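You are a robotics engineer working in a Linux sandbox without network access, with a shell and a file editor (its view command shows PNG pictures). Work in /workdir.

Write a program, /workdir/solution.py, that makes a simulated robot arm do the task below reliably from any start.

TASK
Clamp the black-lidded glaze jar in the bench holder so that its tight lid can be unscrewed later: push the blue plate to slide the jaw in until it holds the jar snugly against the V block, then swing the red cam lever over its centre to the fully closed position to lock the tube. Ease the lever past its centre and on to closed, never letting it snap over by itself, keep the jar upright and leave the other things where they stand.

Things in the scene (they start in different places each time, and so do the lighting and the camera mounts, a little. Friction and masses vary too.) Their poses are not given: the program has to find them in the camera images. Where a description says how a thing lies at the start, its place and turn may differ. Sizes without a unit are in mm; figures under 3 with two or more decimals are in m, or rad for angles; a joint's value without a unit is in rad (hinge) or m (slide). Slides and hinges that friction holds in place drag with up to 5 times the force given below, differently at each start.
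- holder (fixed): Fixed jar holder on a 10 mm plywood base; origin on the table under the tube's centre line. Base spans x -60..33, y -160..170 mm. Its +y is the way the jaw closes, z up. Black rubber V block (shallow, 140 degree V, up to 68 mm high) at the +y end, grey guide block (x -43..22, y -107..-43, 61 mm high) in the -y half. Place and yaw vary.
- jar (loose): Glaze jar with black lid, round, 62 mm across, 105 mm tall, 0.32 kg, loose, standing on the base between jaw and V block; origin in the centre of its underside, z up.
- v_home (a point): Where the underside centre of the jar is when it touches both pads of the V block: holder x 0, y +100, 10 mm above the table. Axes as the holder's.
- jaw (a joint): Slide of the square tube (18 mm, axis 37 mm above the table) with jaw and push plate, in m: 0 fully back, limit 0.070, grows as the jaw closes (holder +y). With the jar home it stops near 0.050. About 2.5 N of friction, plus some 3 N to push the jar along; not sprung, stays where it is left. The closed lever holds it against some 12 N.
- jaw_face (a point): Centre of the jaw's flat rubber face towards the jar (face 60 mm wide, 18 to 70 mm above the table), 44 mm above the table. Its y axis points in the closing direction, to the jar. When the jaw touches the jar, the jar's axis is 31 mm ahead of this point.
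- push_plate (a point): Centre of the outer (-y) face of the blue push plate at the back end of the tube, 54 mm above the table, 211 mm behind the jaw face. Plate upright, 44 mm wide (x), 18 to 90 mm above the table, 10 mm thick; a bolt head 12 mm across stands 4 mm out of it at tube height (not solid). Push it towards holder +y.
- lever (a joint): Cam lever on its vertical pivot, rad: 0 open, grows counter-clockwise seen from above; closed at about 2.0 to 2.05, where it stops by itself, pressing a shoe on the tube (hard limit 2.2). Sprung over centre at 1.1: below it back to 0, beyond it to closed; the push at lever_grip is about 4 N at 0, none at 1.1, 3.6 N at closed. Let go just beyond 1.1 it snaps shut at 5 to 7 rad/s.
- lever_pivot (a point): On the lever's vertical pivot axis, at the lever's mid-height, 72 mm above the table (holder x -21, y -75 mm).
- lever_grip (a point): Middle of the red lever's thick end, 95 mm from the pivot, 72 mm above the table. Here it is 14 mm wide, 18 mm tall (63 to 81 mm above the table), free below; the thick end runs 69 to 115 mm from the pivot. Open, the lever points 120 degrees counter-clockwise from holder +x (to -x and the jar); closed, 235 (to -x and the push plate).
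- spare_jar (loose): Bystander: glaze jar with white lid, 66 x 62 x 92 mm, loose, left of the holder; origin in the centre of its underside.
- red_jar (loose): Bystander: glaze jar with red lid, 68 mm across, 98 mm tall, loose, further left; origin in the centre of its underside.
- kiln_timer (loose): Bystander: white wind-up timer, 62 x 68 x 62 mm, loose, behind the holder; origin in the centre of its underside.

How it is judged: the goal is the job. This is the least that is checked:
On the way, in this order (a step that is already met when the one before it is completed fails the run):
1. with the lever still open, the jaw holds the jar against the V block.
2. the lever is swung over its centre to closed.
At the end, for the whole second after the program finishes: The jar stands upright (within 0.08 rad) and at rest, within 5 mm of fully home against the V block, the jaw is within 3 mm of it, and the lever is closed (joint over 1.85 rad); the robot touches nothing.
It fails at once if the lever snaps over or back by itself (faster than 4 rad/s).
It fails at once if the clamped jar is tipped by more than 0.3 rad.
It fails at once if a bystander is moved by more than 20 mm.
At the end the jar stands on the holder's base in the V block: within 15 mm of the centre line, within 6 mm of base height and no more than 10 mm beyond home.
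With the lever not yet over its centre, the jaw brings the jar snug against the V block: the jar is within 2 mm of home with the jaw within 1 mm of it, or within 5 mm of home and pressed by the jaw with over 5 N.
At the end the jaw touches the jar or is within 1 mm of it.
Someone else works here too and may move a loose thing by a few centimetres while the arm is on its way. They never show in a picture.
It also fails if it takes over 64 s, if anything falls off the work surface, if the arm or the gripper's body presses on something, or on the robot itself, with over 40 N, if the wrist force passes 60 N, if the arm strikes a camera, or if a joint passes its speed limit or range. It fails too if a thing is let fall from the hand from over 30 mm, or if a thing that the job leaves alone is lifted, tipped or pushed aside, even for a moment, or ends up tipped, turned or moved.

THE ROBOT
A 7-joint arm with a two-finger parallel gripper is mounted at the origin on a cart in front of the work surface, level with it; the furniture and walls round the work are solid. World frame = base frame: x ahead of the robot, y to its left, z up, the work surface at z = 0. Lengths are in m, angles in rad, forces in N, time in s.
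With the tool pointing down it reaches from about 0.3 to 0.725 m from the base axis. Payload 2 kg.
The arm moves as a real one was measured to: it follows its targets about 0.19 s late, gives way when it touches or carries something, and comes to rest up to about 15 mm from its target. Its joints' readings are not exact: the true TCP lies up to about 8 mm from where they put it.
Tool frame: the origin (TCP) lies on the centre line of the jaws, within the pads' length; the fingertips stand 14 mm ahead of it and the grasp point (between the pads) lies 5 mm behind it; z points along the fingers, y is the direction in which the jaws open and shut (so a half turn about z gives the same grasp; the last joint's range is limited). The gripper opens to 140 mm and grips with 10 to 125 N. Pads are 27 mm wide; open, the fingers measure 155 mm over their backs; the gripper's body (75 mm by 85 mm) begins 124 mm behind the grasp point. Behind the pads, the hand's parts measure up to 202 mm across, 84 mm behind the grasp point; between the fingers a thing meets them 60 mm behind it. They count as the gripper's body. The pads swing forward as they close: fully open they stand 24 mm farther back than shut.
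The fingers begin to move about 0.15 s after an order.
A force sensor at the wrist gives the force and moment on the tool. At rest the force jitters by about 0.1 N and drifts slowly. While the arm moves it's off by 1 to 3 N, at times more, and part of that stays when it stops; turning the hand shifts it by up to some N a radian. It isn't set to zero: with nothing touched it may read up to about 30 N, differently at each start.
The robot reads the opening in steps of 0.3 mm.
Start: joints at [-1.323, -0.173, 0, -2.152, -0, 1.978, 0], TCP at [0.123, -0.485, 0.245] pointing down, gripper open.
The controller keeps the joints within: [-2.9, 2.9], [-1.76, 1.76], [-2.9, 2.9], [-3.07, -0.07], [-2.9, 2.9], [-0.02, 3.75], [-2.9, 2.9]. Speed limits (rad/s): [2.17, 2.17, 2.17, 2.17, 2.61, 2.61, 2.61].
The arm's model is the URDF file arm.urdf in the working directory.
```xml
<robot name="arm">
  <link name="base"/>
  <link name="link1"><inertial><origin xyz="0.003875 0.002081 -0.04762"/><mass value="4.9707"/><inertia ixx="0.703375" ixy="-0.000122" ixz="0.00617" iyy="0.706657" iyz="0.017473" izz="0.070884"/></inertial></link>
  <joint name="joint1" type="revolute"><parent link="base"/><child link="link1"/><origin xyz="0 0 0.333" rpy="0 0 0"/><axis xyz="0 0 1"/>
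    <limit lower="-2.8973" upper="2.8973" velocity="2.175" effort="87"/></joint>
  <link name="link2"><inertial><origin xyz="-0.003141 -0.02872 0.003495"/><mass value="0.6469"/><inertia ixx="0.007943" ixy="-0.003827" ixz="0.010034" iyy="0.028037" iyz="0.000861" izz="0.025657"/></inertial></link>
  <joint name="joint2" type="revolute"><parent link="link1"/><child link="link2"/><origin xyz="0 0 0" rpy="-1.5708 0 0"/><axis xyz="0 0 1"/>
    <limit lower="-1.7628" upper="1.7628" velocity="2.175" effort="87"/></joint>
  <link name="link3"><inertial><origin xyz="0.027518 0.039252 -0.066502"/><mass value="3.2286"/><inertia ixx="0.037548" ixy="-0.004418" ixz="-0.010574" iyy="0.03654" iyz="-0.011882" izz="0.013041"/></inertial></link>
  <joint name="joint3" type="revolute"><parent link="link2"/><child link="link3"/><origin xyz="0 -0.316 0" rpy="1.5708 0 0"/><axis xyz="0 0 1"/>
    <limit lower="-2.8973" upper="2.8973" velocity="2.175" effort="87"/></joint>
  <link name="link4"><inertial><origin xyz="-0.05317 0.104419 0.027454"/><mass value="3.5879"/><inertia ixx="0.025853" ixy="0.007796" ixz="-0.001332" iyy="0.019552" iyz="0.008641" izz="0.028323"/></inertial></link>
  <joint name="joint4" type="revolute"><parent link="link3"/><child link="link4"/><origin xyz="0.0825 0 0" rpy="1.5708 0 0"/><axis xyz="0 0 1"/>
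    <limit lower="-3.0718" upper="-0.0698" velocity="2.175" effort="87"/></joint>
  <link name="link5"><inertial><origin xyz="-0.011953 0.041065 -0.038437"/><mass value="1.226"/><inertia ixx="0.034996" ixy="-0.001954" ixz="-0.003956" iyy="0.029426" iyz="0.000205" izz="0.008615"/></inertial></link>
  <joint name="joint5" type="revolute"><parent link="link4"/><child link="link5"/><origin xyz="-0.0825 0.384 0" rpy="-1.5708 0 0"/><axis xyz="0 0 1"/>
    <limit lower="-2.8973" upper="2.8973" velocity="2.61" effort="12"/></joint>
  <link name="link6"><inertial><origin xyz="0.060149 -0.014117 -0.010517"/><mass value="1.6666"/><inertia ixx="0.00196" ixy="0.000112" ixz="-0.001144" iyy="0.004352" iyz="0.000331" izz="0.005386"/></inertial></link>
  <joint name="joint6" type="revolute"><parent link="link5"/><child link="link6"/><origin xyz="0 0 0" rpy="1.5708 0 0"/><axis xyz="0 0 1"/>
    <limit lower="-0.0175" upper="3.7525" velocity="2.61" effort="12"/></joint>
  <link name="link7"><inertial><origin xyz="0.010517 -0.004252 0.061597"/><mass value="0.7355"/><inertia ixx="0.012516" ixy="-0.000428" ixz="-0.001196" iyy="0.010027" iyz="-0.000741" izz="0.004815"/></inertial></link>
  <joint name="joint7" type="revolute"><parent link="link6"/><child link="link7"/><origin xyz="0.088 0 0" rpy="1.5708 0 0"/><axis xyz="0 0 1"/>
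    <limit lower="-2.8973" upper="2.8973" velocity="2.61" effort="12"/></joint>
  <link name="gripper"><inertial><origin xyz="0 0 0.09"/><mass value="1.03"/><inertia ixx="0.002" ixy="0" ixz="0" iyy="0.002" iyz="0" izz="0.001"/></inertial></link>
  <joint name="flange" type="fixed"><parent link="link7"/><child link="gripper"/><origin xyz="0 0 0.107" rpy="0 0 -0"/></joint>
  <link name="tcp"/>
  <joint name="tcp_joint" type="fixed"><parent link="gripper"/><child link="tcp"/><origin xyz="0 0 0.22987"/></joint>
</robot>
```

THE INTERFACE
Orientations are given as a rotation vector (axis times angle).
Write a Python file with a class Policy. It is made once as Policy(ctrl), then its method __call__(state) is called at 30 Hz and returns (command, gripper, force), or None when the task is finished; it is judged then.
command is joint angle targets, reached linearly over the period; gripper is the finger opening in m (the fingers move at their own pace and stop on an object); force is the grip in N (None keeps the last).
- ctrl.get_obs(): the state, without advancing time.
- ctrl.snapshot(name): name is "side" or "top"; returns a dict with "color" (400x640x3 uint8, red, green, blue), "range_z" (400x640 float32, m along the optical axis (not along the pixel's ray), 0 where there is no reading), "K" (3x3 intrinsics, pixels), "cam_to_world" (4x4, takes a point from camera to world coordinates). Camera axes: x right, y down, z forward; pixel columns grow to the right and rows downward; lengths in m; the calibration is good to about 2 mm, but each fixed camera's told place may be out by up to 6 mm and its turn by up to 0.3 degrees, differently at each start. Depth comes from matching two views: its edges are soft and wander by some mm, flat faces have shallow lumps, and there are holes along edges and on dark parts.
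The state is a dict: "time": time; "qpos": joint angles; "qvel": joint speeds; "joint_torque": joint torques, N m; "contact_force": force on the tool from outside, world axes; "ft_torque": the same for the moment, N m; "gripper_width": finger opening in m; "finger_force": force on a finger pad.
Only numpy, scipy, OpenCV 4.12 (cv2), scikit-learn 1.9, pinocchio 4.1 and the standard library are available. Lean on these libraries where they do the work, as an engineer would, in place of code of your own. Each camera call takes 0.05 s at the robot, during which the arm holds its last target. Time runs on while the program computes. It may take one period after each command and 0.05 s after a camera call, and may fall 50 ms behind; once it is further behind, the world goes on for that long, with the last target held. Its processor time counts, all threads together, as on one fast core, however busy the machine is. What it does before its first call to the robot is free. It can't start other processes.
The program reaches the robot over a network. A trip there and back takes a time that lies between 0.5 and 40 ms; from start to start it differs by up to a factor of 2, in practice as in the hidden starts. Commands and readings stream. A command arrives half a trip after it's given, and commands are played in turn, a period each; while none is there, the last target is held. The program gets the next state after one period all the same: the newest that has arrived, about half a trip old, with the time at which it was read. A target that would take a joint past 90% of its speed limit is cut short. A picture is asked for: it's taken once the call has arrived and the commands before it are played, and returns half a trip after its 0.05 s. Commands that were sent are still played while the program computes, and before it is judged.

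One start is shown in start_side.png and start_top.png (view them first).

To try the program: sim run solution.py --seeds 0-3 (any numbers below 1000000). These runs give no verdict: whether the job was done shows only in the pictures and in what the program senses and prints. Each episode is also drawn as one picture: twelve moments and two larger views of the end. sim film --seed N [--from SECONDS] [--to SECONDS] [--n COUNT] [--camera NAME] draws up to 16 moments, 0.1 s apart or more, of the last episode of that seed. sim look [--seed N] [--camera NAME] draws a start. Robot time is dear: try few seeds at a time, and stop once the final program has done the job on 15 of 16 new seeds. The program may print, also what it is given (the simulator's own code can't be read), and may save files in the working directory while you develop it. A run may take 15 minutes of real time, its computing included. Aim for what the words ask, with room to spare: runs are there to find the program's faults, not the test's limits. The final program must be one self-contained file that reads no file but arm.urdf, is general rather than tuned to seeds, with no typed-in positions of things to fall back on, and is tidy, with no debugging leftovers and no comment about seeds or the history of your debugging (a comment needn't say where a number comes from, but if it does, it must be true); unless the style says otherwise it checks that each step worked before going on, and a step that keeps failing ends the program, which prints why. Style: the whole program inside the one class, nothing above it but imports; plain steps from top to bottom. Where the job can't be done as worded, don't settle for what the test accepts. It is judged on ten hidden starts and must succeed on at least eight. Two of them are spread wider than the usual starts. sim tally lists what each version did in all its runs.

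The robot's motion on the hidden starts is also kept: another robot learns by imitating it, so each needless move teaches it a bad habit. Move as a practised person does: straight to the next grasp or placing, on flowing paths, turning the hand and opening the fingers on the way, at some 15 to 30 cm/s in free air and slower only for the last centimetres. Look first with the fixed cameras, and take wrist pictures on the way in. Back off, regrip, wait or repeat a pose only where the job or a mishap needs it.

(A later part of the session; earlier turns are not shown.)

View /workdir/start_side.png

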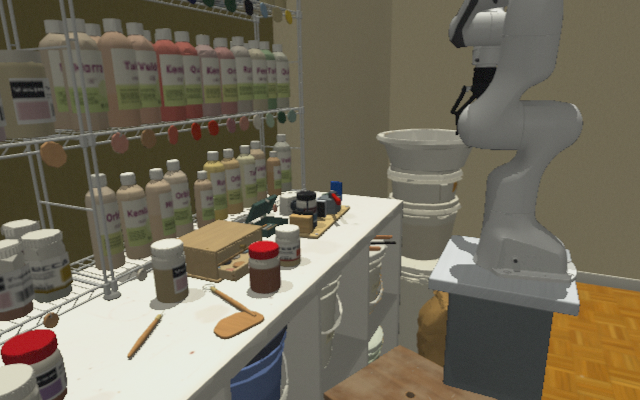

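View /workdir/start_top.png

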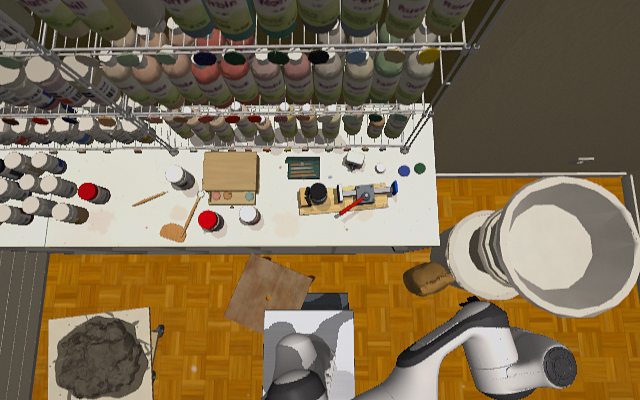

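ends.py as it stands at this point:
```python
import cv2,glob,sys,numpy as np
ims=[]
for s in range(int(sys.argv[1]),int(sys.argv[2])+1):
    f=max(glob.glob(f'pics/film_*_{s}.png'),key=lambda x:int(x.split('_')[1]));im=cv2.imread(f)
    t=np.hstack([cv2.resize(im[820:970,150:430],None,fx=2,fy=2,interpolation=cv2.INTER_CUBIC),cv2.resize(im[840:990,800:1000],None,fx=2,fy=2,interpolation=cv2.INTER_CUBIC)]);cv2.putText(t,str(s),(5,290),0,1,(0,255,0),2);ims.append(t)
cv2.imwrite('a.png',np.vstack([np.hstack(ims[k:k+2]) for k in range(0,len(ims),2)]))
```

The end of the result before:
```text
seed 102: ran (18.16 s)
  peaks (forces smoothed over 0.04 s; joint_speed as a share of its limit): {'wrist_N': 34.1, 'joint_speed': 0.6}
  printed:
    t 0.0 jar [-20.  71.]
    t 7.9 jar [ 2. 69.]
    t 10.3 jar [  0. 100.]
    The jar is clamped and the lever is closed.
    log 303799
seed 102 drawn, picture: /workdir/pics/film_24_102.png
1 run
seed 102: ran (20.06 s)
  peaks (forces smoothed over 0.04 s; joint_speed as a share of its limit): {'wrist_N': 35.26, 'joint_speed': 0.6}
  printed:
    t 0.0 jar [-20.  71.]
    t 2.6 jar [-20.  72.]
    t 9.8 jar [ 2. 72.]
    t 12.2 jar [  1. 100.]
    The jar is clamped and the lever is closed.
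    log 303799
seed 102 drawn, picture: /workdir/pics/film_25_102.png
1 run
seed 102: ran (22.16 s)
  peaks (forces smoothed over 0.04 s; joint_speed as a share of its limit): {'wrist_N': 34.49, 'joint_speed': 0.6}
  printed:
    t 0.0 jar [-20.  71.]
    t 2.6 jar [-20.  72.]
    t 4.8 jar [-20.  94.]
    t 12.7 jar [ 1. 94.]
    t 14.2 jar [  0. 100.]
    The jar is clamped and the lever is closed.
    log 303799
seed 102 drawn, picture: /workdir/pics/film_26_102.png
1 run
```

```bash
cd /workdir; sed -i 's|"""Push until the jaw stalls; returns the hand.s y at touch and at the end, and if it did."""|"""Push the jaw in; returns the hand'"'"'s y at touch and at the end, and whether it stalled."""|' solution.py; sed -n 1,255p solution.py; sim run solution.py --seeds 203-210 | grep -v drawn; python ends.py 203 210
```

View /workdir/a.png

```text
import cv2
import numpy as np
import pinocchio as pin
from scipy.interpolate import BSpline


class Policy:
    """Clamps the glaze jar: pushes the jaw home, then leads the cam lever to closed.

    Hand poses are [x, y, z, yaw] in the holder's frame with the tool pointing down;
    yaw is the direction in which the fingers open, from the holder's x axis.
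    """

    DT = 1 / 30
    LAG = 7                  # periods from a target to the reading that shows it
    STIFFNESS = 400          # N/m, of the arm when it pushes sideways
    HALF_PAD = 0.0135

    JAR_HOME = 0.100         # y of the jar's axis in the V block
    PLATE_HOME = -0.142      # y of the plate's outer face when the jaw holds the jar there
    LID_Z = 0.107
    PUSH_Z = 0.067
    PUSH_FORCE = 25          # well above the drag of the tube and the jar together
    CLEAR_Z = 0.125          # with the hand above this, the fingertips clear the holder
    PIVOT = np.array([-0.021, -0.075, 0.072])
    LEVER_OPEN = np.radians(120)
    LEVER_CLOSED = 2.05
    RED_MIDDLE = 0.066       # from the pivot to the middle of the lever's red part
    GRIP_RADIUS = 0.092      # from the pivot to the middle of its thick end
    GRIP_FORCE = 25

    def __init__(self, ctrl):
        self.ctrl = ctrl
        self.model = pin.buildModelFromUrdf("arm.urdf")
        self.data = self.model.createData()
        self.tcp = self.model.getFrameId("tcp")
        self.steps = self.job()

    def __call__(self, state):
        self.state = state
        try:
            return next(self.steps, None)
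        except RuntimeError as reason:
            print("Stopped:", reason)
            return None

    # ---- The job ----

    def job(self):
        self.holder, plate_y = self.find_holder()
        self.q = self.state["qpos"].copy()
        self.goal = self.hand()
        self.trail = [self.goal] * self.LAG
        self.trim = np.zeros(4)
        self.width = self.state["gripper_width"]

        stop_y = yield from self.clamp_jar(plate_y)
        # Where the jaw stopped shows how far camera and arm disagree along the tube.
        pivot = self.PIVOT + [0, stop_y + self.HALF_PAD - self.PLATE_HOME, 0]
        yield from self.grasp_lever(pivot)
        yield from self.close_lever(pivot)
        yield from self.let_go()
        if not any(self.lever_looks_closed() for _ in range(3)):
            raise RuntimeError("the lever is not seen in its closed position")
        print("The jar is clamped and the lever is closed.")

    def clamp_jar(self, plate_y):
        """Bring the jar home with the jaw; returns the hand's y where the jaw stalled."""
        jar = self.find_jar()
        for _ in range(3):
            # The shallow rubber V does not draw in a jar that stands to one side.
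            if self.off_centre(jar, 0.006):
                yield from self.centre_jar(jar)
            yield from self.reach_plate(plate_y)
            jar = self.find_jar()
            if self.off_centre(jar, 0.008):
                continue
            touch_y, stop_y, stalled = yield from self.push_plate()
            jar = self.find_jar()
            for relaxed in np.linspace(self.goal, [0, stop_y, self.PUSH_Z, 0], 8)[1:]:
                yield self.command(relaxed)
            seen_home = jar is not None and abs(jar[1] - self.JAR_HOME) < 0.0045
            full_stroke = abs((stop_y - touch_y) - (self.PLATE_HOME - plate_y)) < 0.005
            if stalled and (seen_home or full_stroke) and not self.off_centre(jar, 0.010):
                return stop_y
            plate_y += stop_y - touch_y
            yield from self.move([self.goal + [0, -0.03, 0, 0], self.goal + [0, -0.03, 0.07, 0]], 0)
        raise RuntimeError("the jaw does not bring the jar home against the V block")

    def centre_jar(self, jar):
        """Take the jar by its sides and slide it along the base to the centre line."""
        grasp = np.array([jar[0], jar[1], 0.076, 0])
        for opening in (0.105, 0.13):
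            path = self.way_up() + [grasp + [0, 0, 0.12, 0], grasp + [0, 0, 0.07, 0], grasp]
            if (yield from self.move(path, opening)):
                break
            yield from self.rise(0.04)
        else:
            raise RuntimeError("the fingers do not get down beside the jar")

        readings = []
        while self.state["finger_force"] < 0.6 * self.GRIP_FORCE and self.width > 0.03:
            self.width -= 0.06 * self.DT
            yield self.command(grasp)
            readings.append([self.state["finger_force"], self.state["gripper_width"],
                             self.hand()[0], self.force()[0]])
        pad_force, width, hand_x, side_force = np.transpose(readings)
        if width[-1] < 0.05:
            yield from self.let_go(0.1)
            raise RuntimeError("the jar could not be grasped")

        # The first pad to touch tells where the jar stood in the arm's own reckoning.
        touch = max(3, np.argmax(pad_force > 0.15))
        side = np.sign(np.median(side_force[touch:touch + 3]) - side_force[touch - 3:touch].mean())
        stood_x = hand_x[touch] + side * (width[touch] - width[-1]) / 2
        centre_x = np.clip(stood_x - jar[0], -0.015, 0.015)
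        x = self.hand()[0]
        direction = np.sign(centre_x - x)
        for period in range(60):
            step, x = self.hand()[0] - x, self.hand()[0]
            if direction * (centre_x - x - 5 * step) < 0.0005:  # the arm runs on for five periods
                break
            speed = 0.1 if period < 4 else 0.04  # briskly through the joints' slack
            yield self.command(self.goal + [direction * speed * self.DT, 0, 0, 0])
        yield from self.ease_open()
        self.width = opening

    def reach_plate(self, plate_y):
        """Bring the shut fingers down behind the blue plate."""
        for gap in (0.025, 0.045):
            y = plate_y - self.HALF_PAD - gap
            path = [[0, y - 0.012, 0.17, 0]]
            if self.way_up():
                path = self.way_up() + path + [[0, y - 0.005, 0.12, 0]]
            if (yield from self.move(path + [[0, y, self.PUSH_Z, 0]], 0)):
                return
            yield from self.rise(0.05)
        raise RuntimeError("something is in the way behind the push plate")

    def push_plate(self):
        """Push the jaw in; returns the hand's y at touch and at the end, and whether it stalled."""
        zero = self.force()[1]
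        pose = self.goal.copy()
        load, touch_y = 0.0, self.hand()[1]
        while load < self.PUSH_FORCE and self.hand()[1] < self.PLATE_HOME + 0.025:
            load += 0.4 * (zero - self.force()[1] - load)
            if load < 1.5:
                touch_y = self.hand()[1]
            pose[1] += 0.05 * self.DT
            # Leading by part of the arm's give keeps it from dwelling on the tube's friction.
            yield self.command(pose + [0, 0.6 * load / self.STIFFNESS, 0, 0])
        return touch_y, self.hand()[1], load >= self.PUSH_FORCE

    def grasp_lever(self, pivot):
        """Arc from the plate over to the lever and take its thick end between the pads."""
        grasp = self.on_lever(pivot, 0)
        y = self.goal[1]
        leave_plate = [[0, y - 0.025, 0.08, 0], [-0.03, y - 0.015, 0.14, 0.1]]
        for opening in (0.07, 0.09):
            path = leave_plate + [grasp + [0, 0, 0.08, 0], grasp + [0, 0, 0.04, 0], grasp]
            if (yield from self.move(path, opening)):
                while self.width > 0:
                    self.width = max(0.0, self.width - 0.13 * self.DT)
                    yield self.command(grasp, free=self.state["gripper_width"] > 0.04)
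                for _ in range(15):
                    yield self.command(grasp)
                    pinched = self.state["finger_force"] > 0.6 * self.GRIP_FORCE
                    if pinched and self.holds_lever():
                        return
                yield from self.let_go()
            else:
                yield from self.rise(0.04)
            leave_plate = []
        raise RuntimeError("the lever could not be grasped")

    def close_lever(self, pivot):
        """Lead the lever over its centre and keep hold of it until it rests at closed."""
        for end in (self.LEVER_CLOSED, self.LEVER_CLOSED + 0.15):
            yield from self.swing(pivot, end)
            if not self.holds_lever():
                yield from self.let_go()
                raise RuntimeError("the lever slipped from the fingers")
            if self.lever_angle(self.hand()) > 1.93:
                return
        yield from self.swing(pivot, 0)
        yield from self.let_go()
        raise RuntimeError("the lever jams before it is closed")

    def ease_open(self):
        """Relax the arm and open gently, so that what was held can only follow a finger."""
        self.width = self.state["gripper_width"]
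        for pose in np.linspace(self.goal, self.hand(), 10):
            self.width += 0.06 * self.DT
            yield self.command(pose)

    def let_go(self, opening=0.05):
        yield from self.ease_open()
        yield from self.rise(0.07, opening)

    # ---- Motion ----

    def move(self, points, opening, guarded=True):
        """Follow one smooth curve led by the points; False if the hand lands on something."""
        points = np.vstack([self.goal, points])
        curve = BSpline(np.r_[0, 0, np.linspace(0, 1, len(points) - 1), 1, 1], points, 2)
        u = np.linspace(0, 1, 200)
        way = np.r_[0, np.cumsum(np.linalg.norm(np.diff(curve(u)[:, :3], axis=0), axis=1))]
        zero = self.force()[2]
        for share in self.ease(way[-1] / 0.23 + 0.5):
            sinking = self.goal[2] < self.trail[-self.LAG][2]
            if not sinking or self.hand()[2] > self.CLEAR_Z:
                zero += 0.2 * (self.force()[2] - zero)
            elif guarded and self.force()[2] - zero > 9:
                self.goal = self.hand()
                return False
            if opening > self.width:
                self.width = min(opening, self.width + 0.09 * self.DT)
            elif self.hand()[2] > self.CLEAR_Z:
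                self.width = opening
            yield self.command(curve(np.interp(share * way[-1], way, u)), free=guarded)
        return True

    def rise(self, height, opening=None):
        """Go straight up from where the hand is."""
        up = np.array([0, 0, height, 0])
        yield from self.move([self.hand() + up / 2, self.hand() + up], opening or self.width, False)

    def way_up(self):
        """Points that first lead a low hand up, clear of the jar."""
        x, y, z, yaw = self.goal
        return [[x, y, 0.14, yaw], [x, y, 0.19, yaw]] if z < self.CLEAR_Z else []

    def swing(self, pivot, end):
        """Turn the hand about the pivot with the lever in it, and let the arm catch up."""
        start = self.lever_angle(self.goal)
        for share in np.r_[self.ease(abs(end - start) + 0.2), np.ones(self.LAG)]:
            yield self.command(self.on_lever(pivot, start + share * (end - start)))

    def ease(self, duration):
        """Share of the way at each period, from rest to rest."""
        t = np.linspace(0, 1, round(duration / self.DT) + 1)[1:]
        return t * t * (3 - 2 * t)

    def command(self, goal, free=False):
        """Order for one period. In free air a bounded trim makes up for the joints' friction."""
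        self.goal = np.array(goal, float)
        if free:
            self.trim += 0.12 * (self.trail[-self.LAG] - self.hand())
        self.trim = np.clip(0.92 * self.trim, -0.008, 0.008)
        self.trail.append(self.goal)
        aim = self.goal + self.trim
        pose = self.holder * pin.SE3(pin.rpy.rpyToMatrix(np.pi, 0, aim[3] - np.pi / 2), aim[:3])
        for _ in range(3):
            pin.framesForwardKinematics(self.model, self.data, self.q)
            error = pin.log6(self.data.oMf[self.tcp].actInv(pose)).vector
seed 203: ran (12.9 s)
  peaks (forces smoothed over 0.04 s; joint_speed as a share of its limit): {'wrist_N': 32.4, 'joint_speed': 0.6}
  printed:
    The jar is clamped and the lever is closed.
seed 204: ran (13.33 s)
  peaks (forces smoothed over 0.04 s; joint_speed as a share of its limit): {'wrist_N': 33.11, 'joint_speed': 0.63}
  printed:
    The jar is clamped and the lever is closed.
seed 205: ran (12.85 s)
  peaks (forces smoothed over 0.04 s; joint_speed as a share of its limit): {'wrist_N': 33.03, 'joint_speed': 0.59}
  printed:
    The jar is clamped and the lever is closed.
seed 206: ran (13.18 s)
  peaks (forces smoothed over 0.04 s; joint_speed as a share of its limit): {'wrist_N': 33.2, 'joint_speed': 0.62}
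  printed:
    The jar is clamped and the lever is closed.
seed 207: ran (13.19 s)
  peaks (forces smoothed over 0.04 s; joint_speed as a share of its limit): {'wrist_N': 32.47, 'joint_speed': 0.6}
  printed:
    The jar is clamped and the lever is closed.
seed 208: ran (12.8 s)
  peaks (forces smoothed over 0.04 s; joint_speed as a share of its limit): {'wrist_N': 33.68, 'joint_speed': 0.61}
  printed:
    The jar is clamped and the lever is closed.
seed 209: ran (12.64 s)
  peaks (forces smoothed over 0.04 s; joint_speed as a share of its limit): {'wrist_N': 33.83, 'joint_speed': 0.63}
  printed:
    The jar is clamped and the lever is closed.
seed 210: ran (13.0 s)
  peaks (forces smoothed over 0.04 s; joint_speed as a share of its limit): {'wrist_N': 33.14, 'joint_speed': 0.6}
  printed:
    The jar is clamped and the lever is closed.
8 run
```

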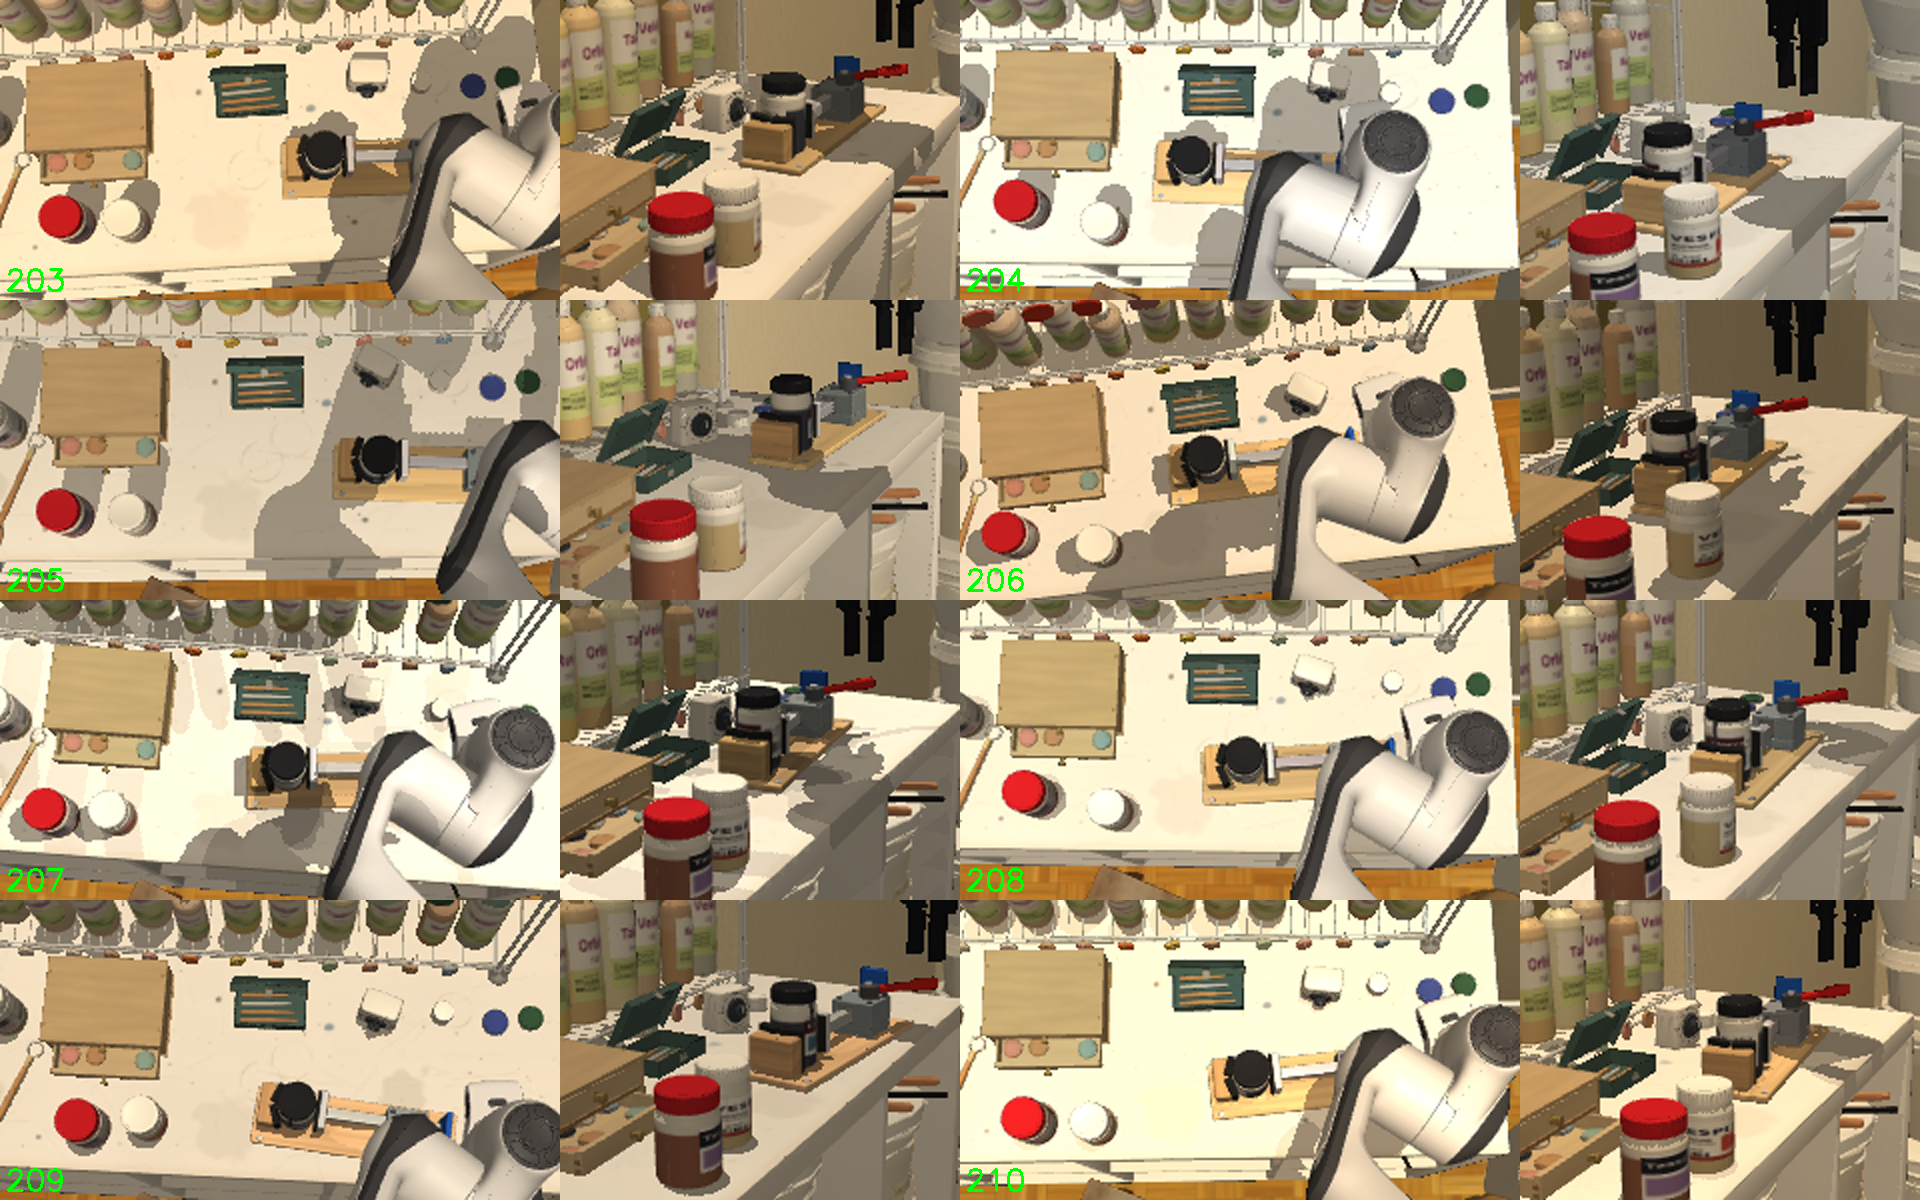

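```bash
cd /workdir; sim run solution.py --seeds 211-218 | grep -v drawn; python ends.py 211 218; sim tally
```

View /workdir/a.png

```text
seed 211: ran (12.93 s)
  peaks (forces smoothed over 0.04 s; joint_speed as a share of its limit): {'wrist_N': 33.04, 'joint_speed': 0.61}
  printed:
    The jar is clamped and the lever is closed.
seed 212: ran (12.02 s)
  peaks (forces smoothed over 0.04 s; joint_speed as a share of its limit): {'wrist_N': 34.06, 'joint_speed': 0.3}
  printed:
    Stopped: the jar could not be grasped
seed 213: ran (12.9 s)
  peaks (forces smoothed over 0.04 s; joint_speed as a share of its limit): {'wrist_N': 32.44, 'joint_speed': 0.63}
  printed:
    The jar is clamped and the lever is closed.
seed 214: ran (12.4 s)
  peaks (forces smoothed over 0.04 s; joint_speed as a share of its limit): {'wrist_N': 34.15, 'joint_speed': 0.39}
  printed:
    Stopped: the jar could not be grasped
seed 215: ran (13.11 s)
  peaks (forces smoothed over 0.04 s; joint_speed as a share of its limit): {'wrist_N': 32.8, 'joint_speed': 0.59}
  printed:
    The jar is clamped and the lever is closed.
seed 216: ran (13.03 s)
  peaks (forces smoothed over 0.04 s; joint_speed as a share of its limit): {'wrist_N': 33.28, 'joint_speed': 0.59}
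  printed:
    The jar is clamped and the lever is closed.
seed 217: ran (12.92 s)
  peaks (forces smoothed over 0.04 s; joint_speed as a share of its limit): {'wrist_N': 33.12, 'joint_speed': 0.63}
  printed:
    The jar is clamped and the lever is closed.
seed 218: ran (12.85 s)
  peaks (forces smoothed over 0.04 s; joint_speed as a share of its limit): {'wrist_N': 34.76, 'joint_speed': 0.6}
  printed:
    The jar is clamped and the lever is closed.
8 run
version 1, probe.py: 8 runs, on seeds 0-7; peak wrist force 0 N, highest fall 0 mm, largest shift of a thing to be left alone 0 mm
version 2, dev.py: 2 runs, on seeds 0-1; peak wrist force 51 N, highest fall 0 mm, largest shift of a thing to be left alone 2 mm
version 3, dev.py: 3 runs, on seeds 1-3; peak wrist force 34 N, highest fall 0 mm, largest shift of a thing to be left alone 2 mm
version 4, t1.py: 1 runs, on seeds 3; peak wrist force 35 N, highest fall 0 mm, largest shift of a thing to be left alone 2 mm
version 5, t2.py: 1 runs, on seeds 2; peak wrist force 38 N, highest fall 0 mm, largest shift of a thing to be left alone 2 mm
version 6, solution.py: 6 runs, on seeds 100-105; peak wrist force 46 N, highest fall 0 mm, largest shift of a thing to be left alone 2 mm
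version 7, dev.py: 1 runs, on seeds 5; peak wrist force 33 N, highest fall 0 mm, largest shift of a thing to be left alone 2 mm
version 8, dev.py: 1 runs, on seeds 102; peak wrist force 35 N, highest fall 0 mm, largest shift of a thing to be left alone 2 mm
version 9, t3.py: 1 runs, on seeds 102; peak wrist force 34 N, highest fall 0 mm, largest shift of a thing to be left alone 2 mm
version 10, t3.py: 1 runs, on seeds 102; peak wrist force 35 N, highest fall 0 mm, largest shift of a thing to be left alone 2 mm
version 11, t3.py: 1 runs, on seeds 102; peak wrist force 34 N, highest fall 0 mm, largest shift of a thing to be left alone 2 mm
version 12, solution.py as it stands: 16 runs, on seeds 203-218; peak wrist force 35 N, highest fall 0 mm, largest shift of a thing to be left alone 2 mm
```

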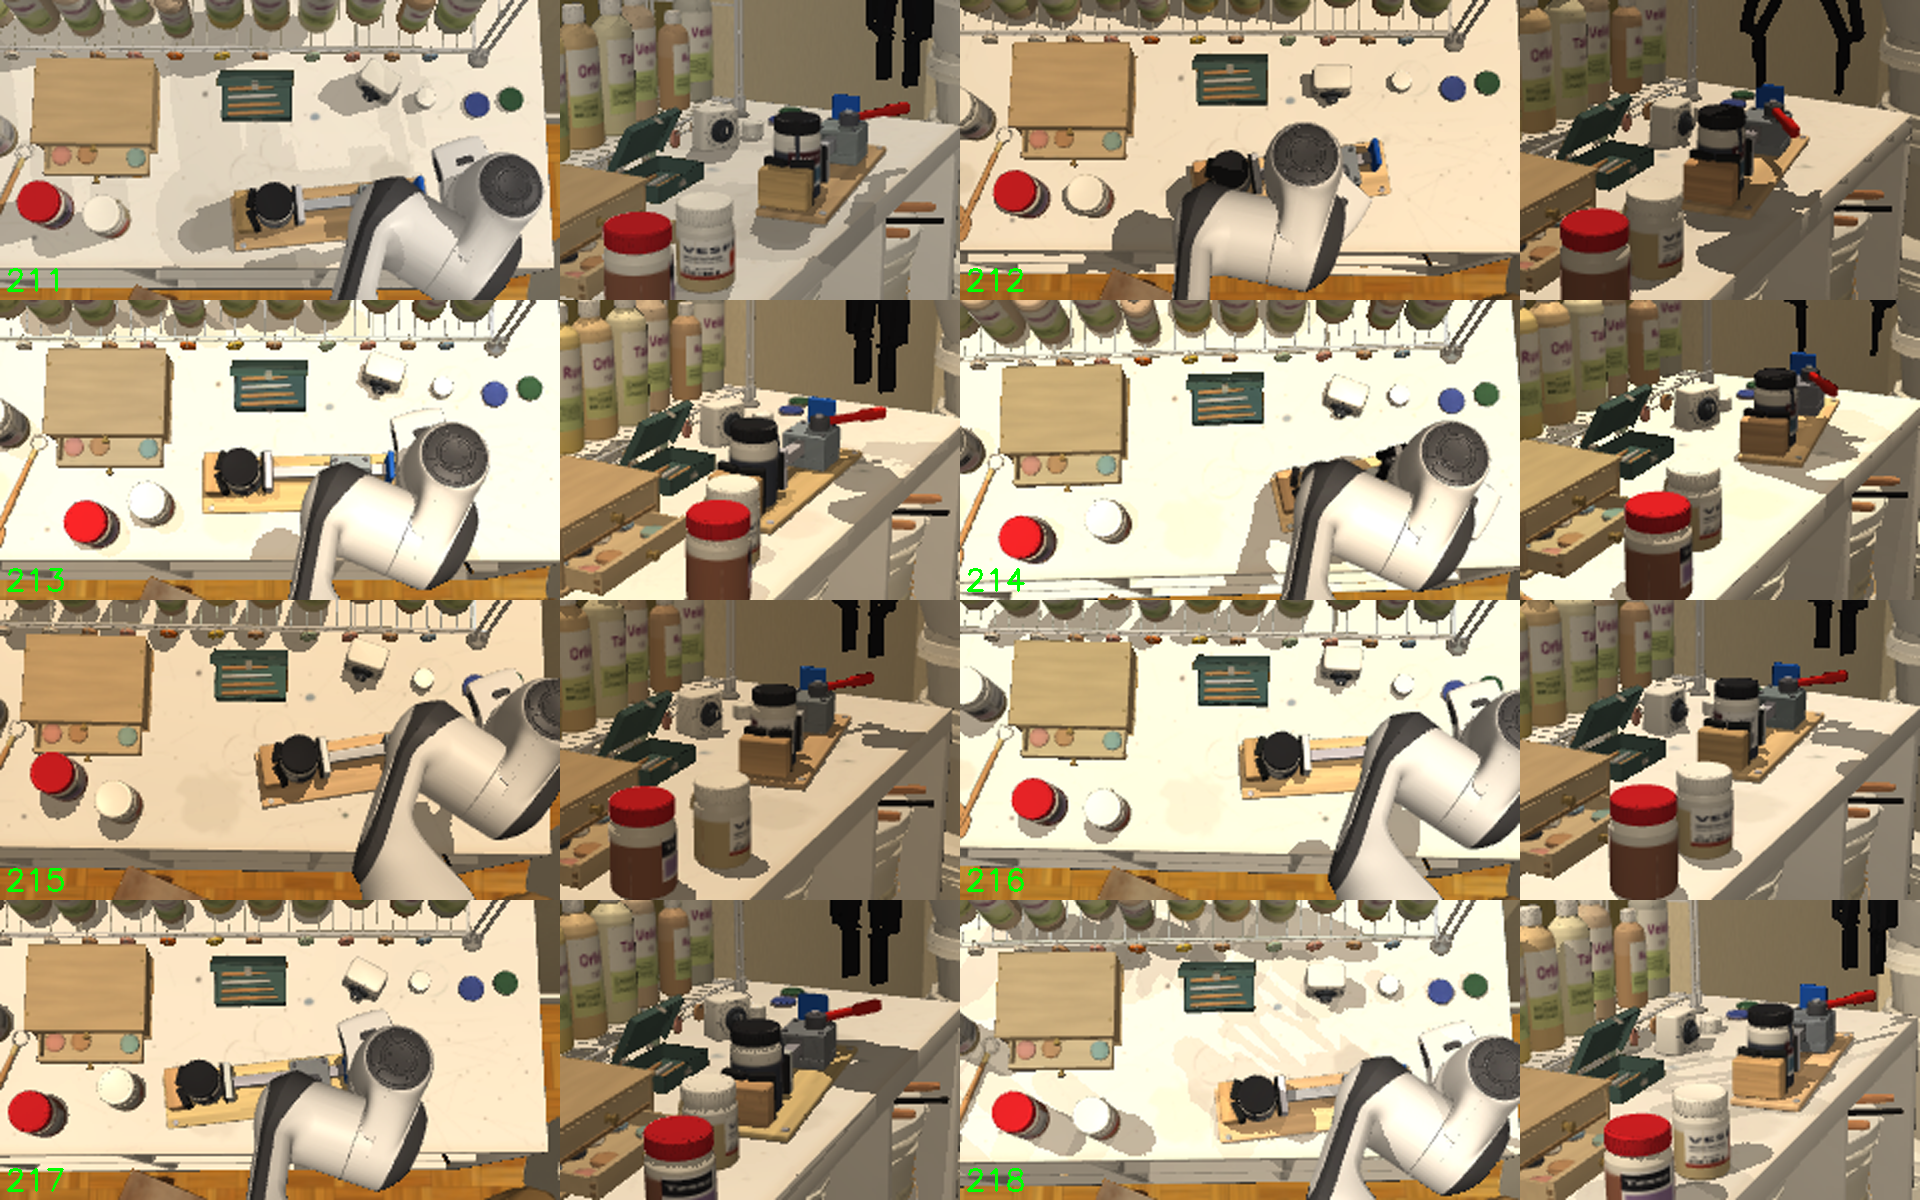

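```bash
cd /workdir; cat solution.py wrap.txt > dev.py; cat >> dev.py <<'E'
    def centre_jar(s, jar):
        raise RuntimeError('cut')
        yield
E
sim run dev.py --seeds 212,214 | tee o.txt
cat > idle.py <<'E'
class Policy:
    def __init__(s,c): s.q=None
    def __call__(s,st):
        if s.q is None: s.q=st['qpos']
        return (s.q,.14,None) if st['time']<8 else None
E
sim run idle.py --seeds 5; sim tally | tail -1
python - $(awk '/log/{print $2}' o.txt) <<'E'
import sys,pickle,numpy as np,cv2,pinocchio as pin
from solution import Policy
ims=[]
for k in sys.argv[1:]:
    d=pickle.load(open(f'data/r{k}.pkl','rb'));p=Policy(None);p.holder=pin.SE3(d['H']);s=d['shots'][-1][2]
    x,y=np.mgrid[-80:81,10:171]*.001
    ims.append(cv2.resize(cv2.remap(s['color'][...,::-1].copy(),p.to_pixels(s,np.dstack([x,y,x*0+.107])),None,1),None,fx=4,fy=4))
cv2.imwrite('a.png',np.hstack(ims))
E
```

View /workdir/a.png

```text
seed 212: ran (7.76 s)
  peaks (forces smoothed over 0.04 s; joint_speed as a share of its limit): {'wrist_N': 34.06, 'joint_speed': 0.23}
  printed:
    t 0.0 jar [ 2. 85.]
    t 2.9 jar [ 3. 84.]
    t 5.2 jar [-80.  10.]
    Stopped: cut
    log 267663
seed 214: ran (8.13 s)
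  peaks (forces smoothed over 0.04 s; joint_speed as a share of its limit): {'wrist_N': 34.15, 'joint_speed': 0.29}
  printed:
    t 0.0 jar [-2. 90.]
    t 2.9 jar [-2. 90.]
    t 5.6 jar [-80.  10.]
    Stopped: cut
    log 282417
seed 212 drawn, picture: /workdir/pics/film_44_212.png
seed 214 drawn, picture: /workdir/pics/film_44_214.png
2 run
seed 5: ran (9.35 s)
  peaks (forces smoothed over 0.04 s; joint_speed as a share of its limit): {'wrist_N': 0.06, 'joint_speed': 0.0}
seed 5 drawn, picture: /workdir/pics/film_45_5.png
1 run
version 14, idle.py: 1 runs, on seeds 5; peak wrist force 0 N, highest fall 0 mm, largest shift of a thing to be left alone 0 mm
```

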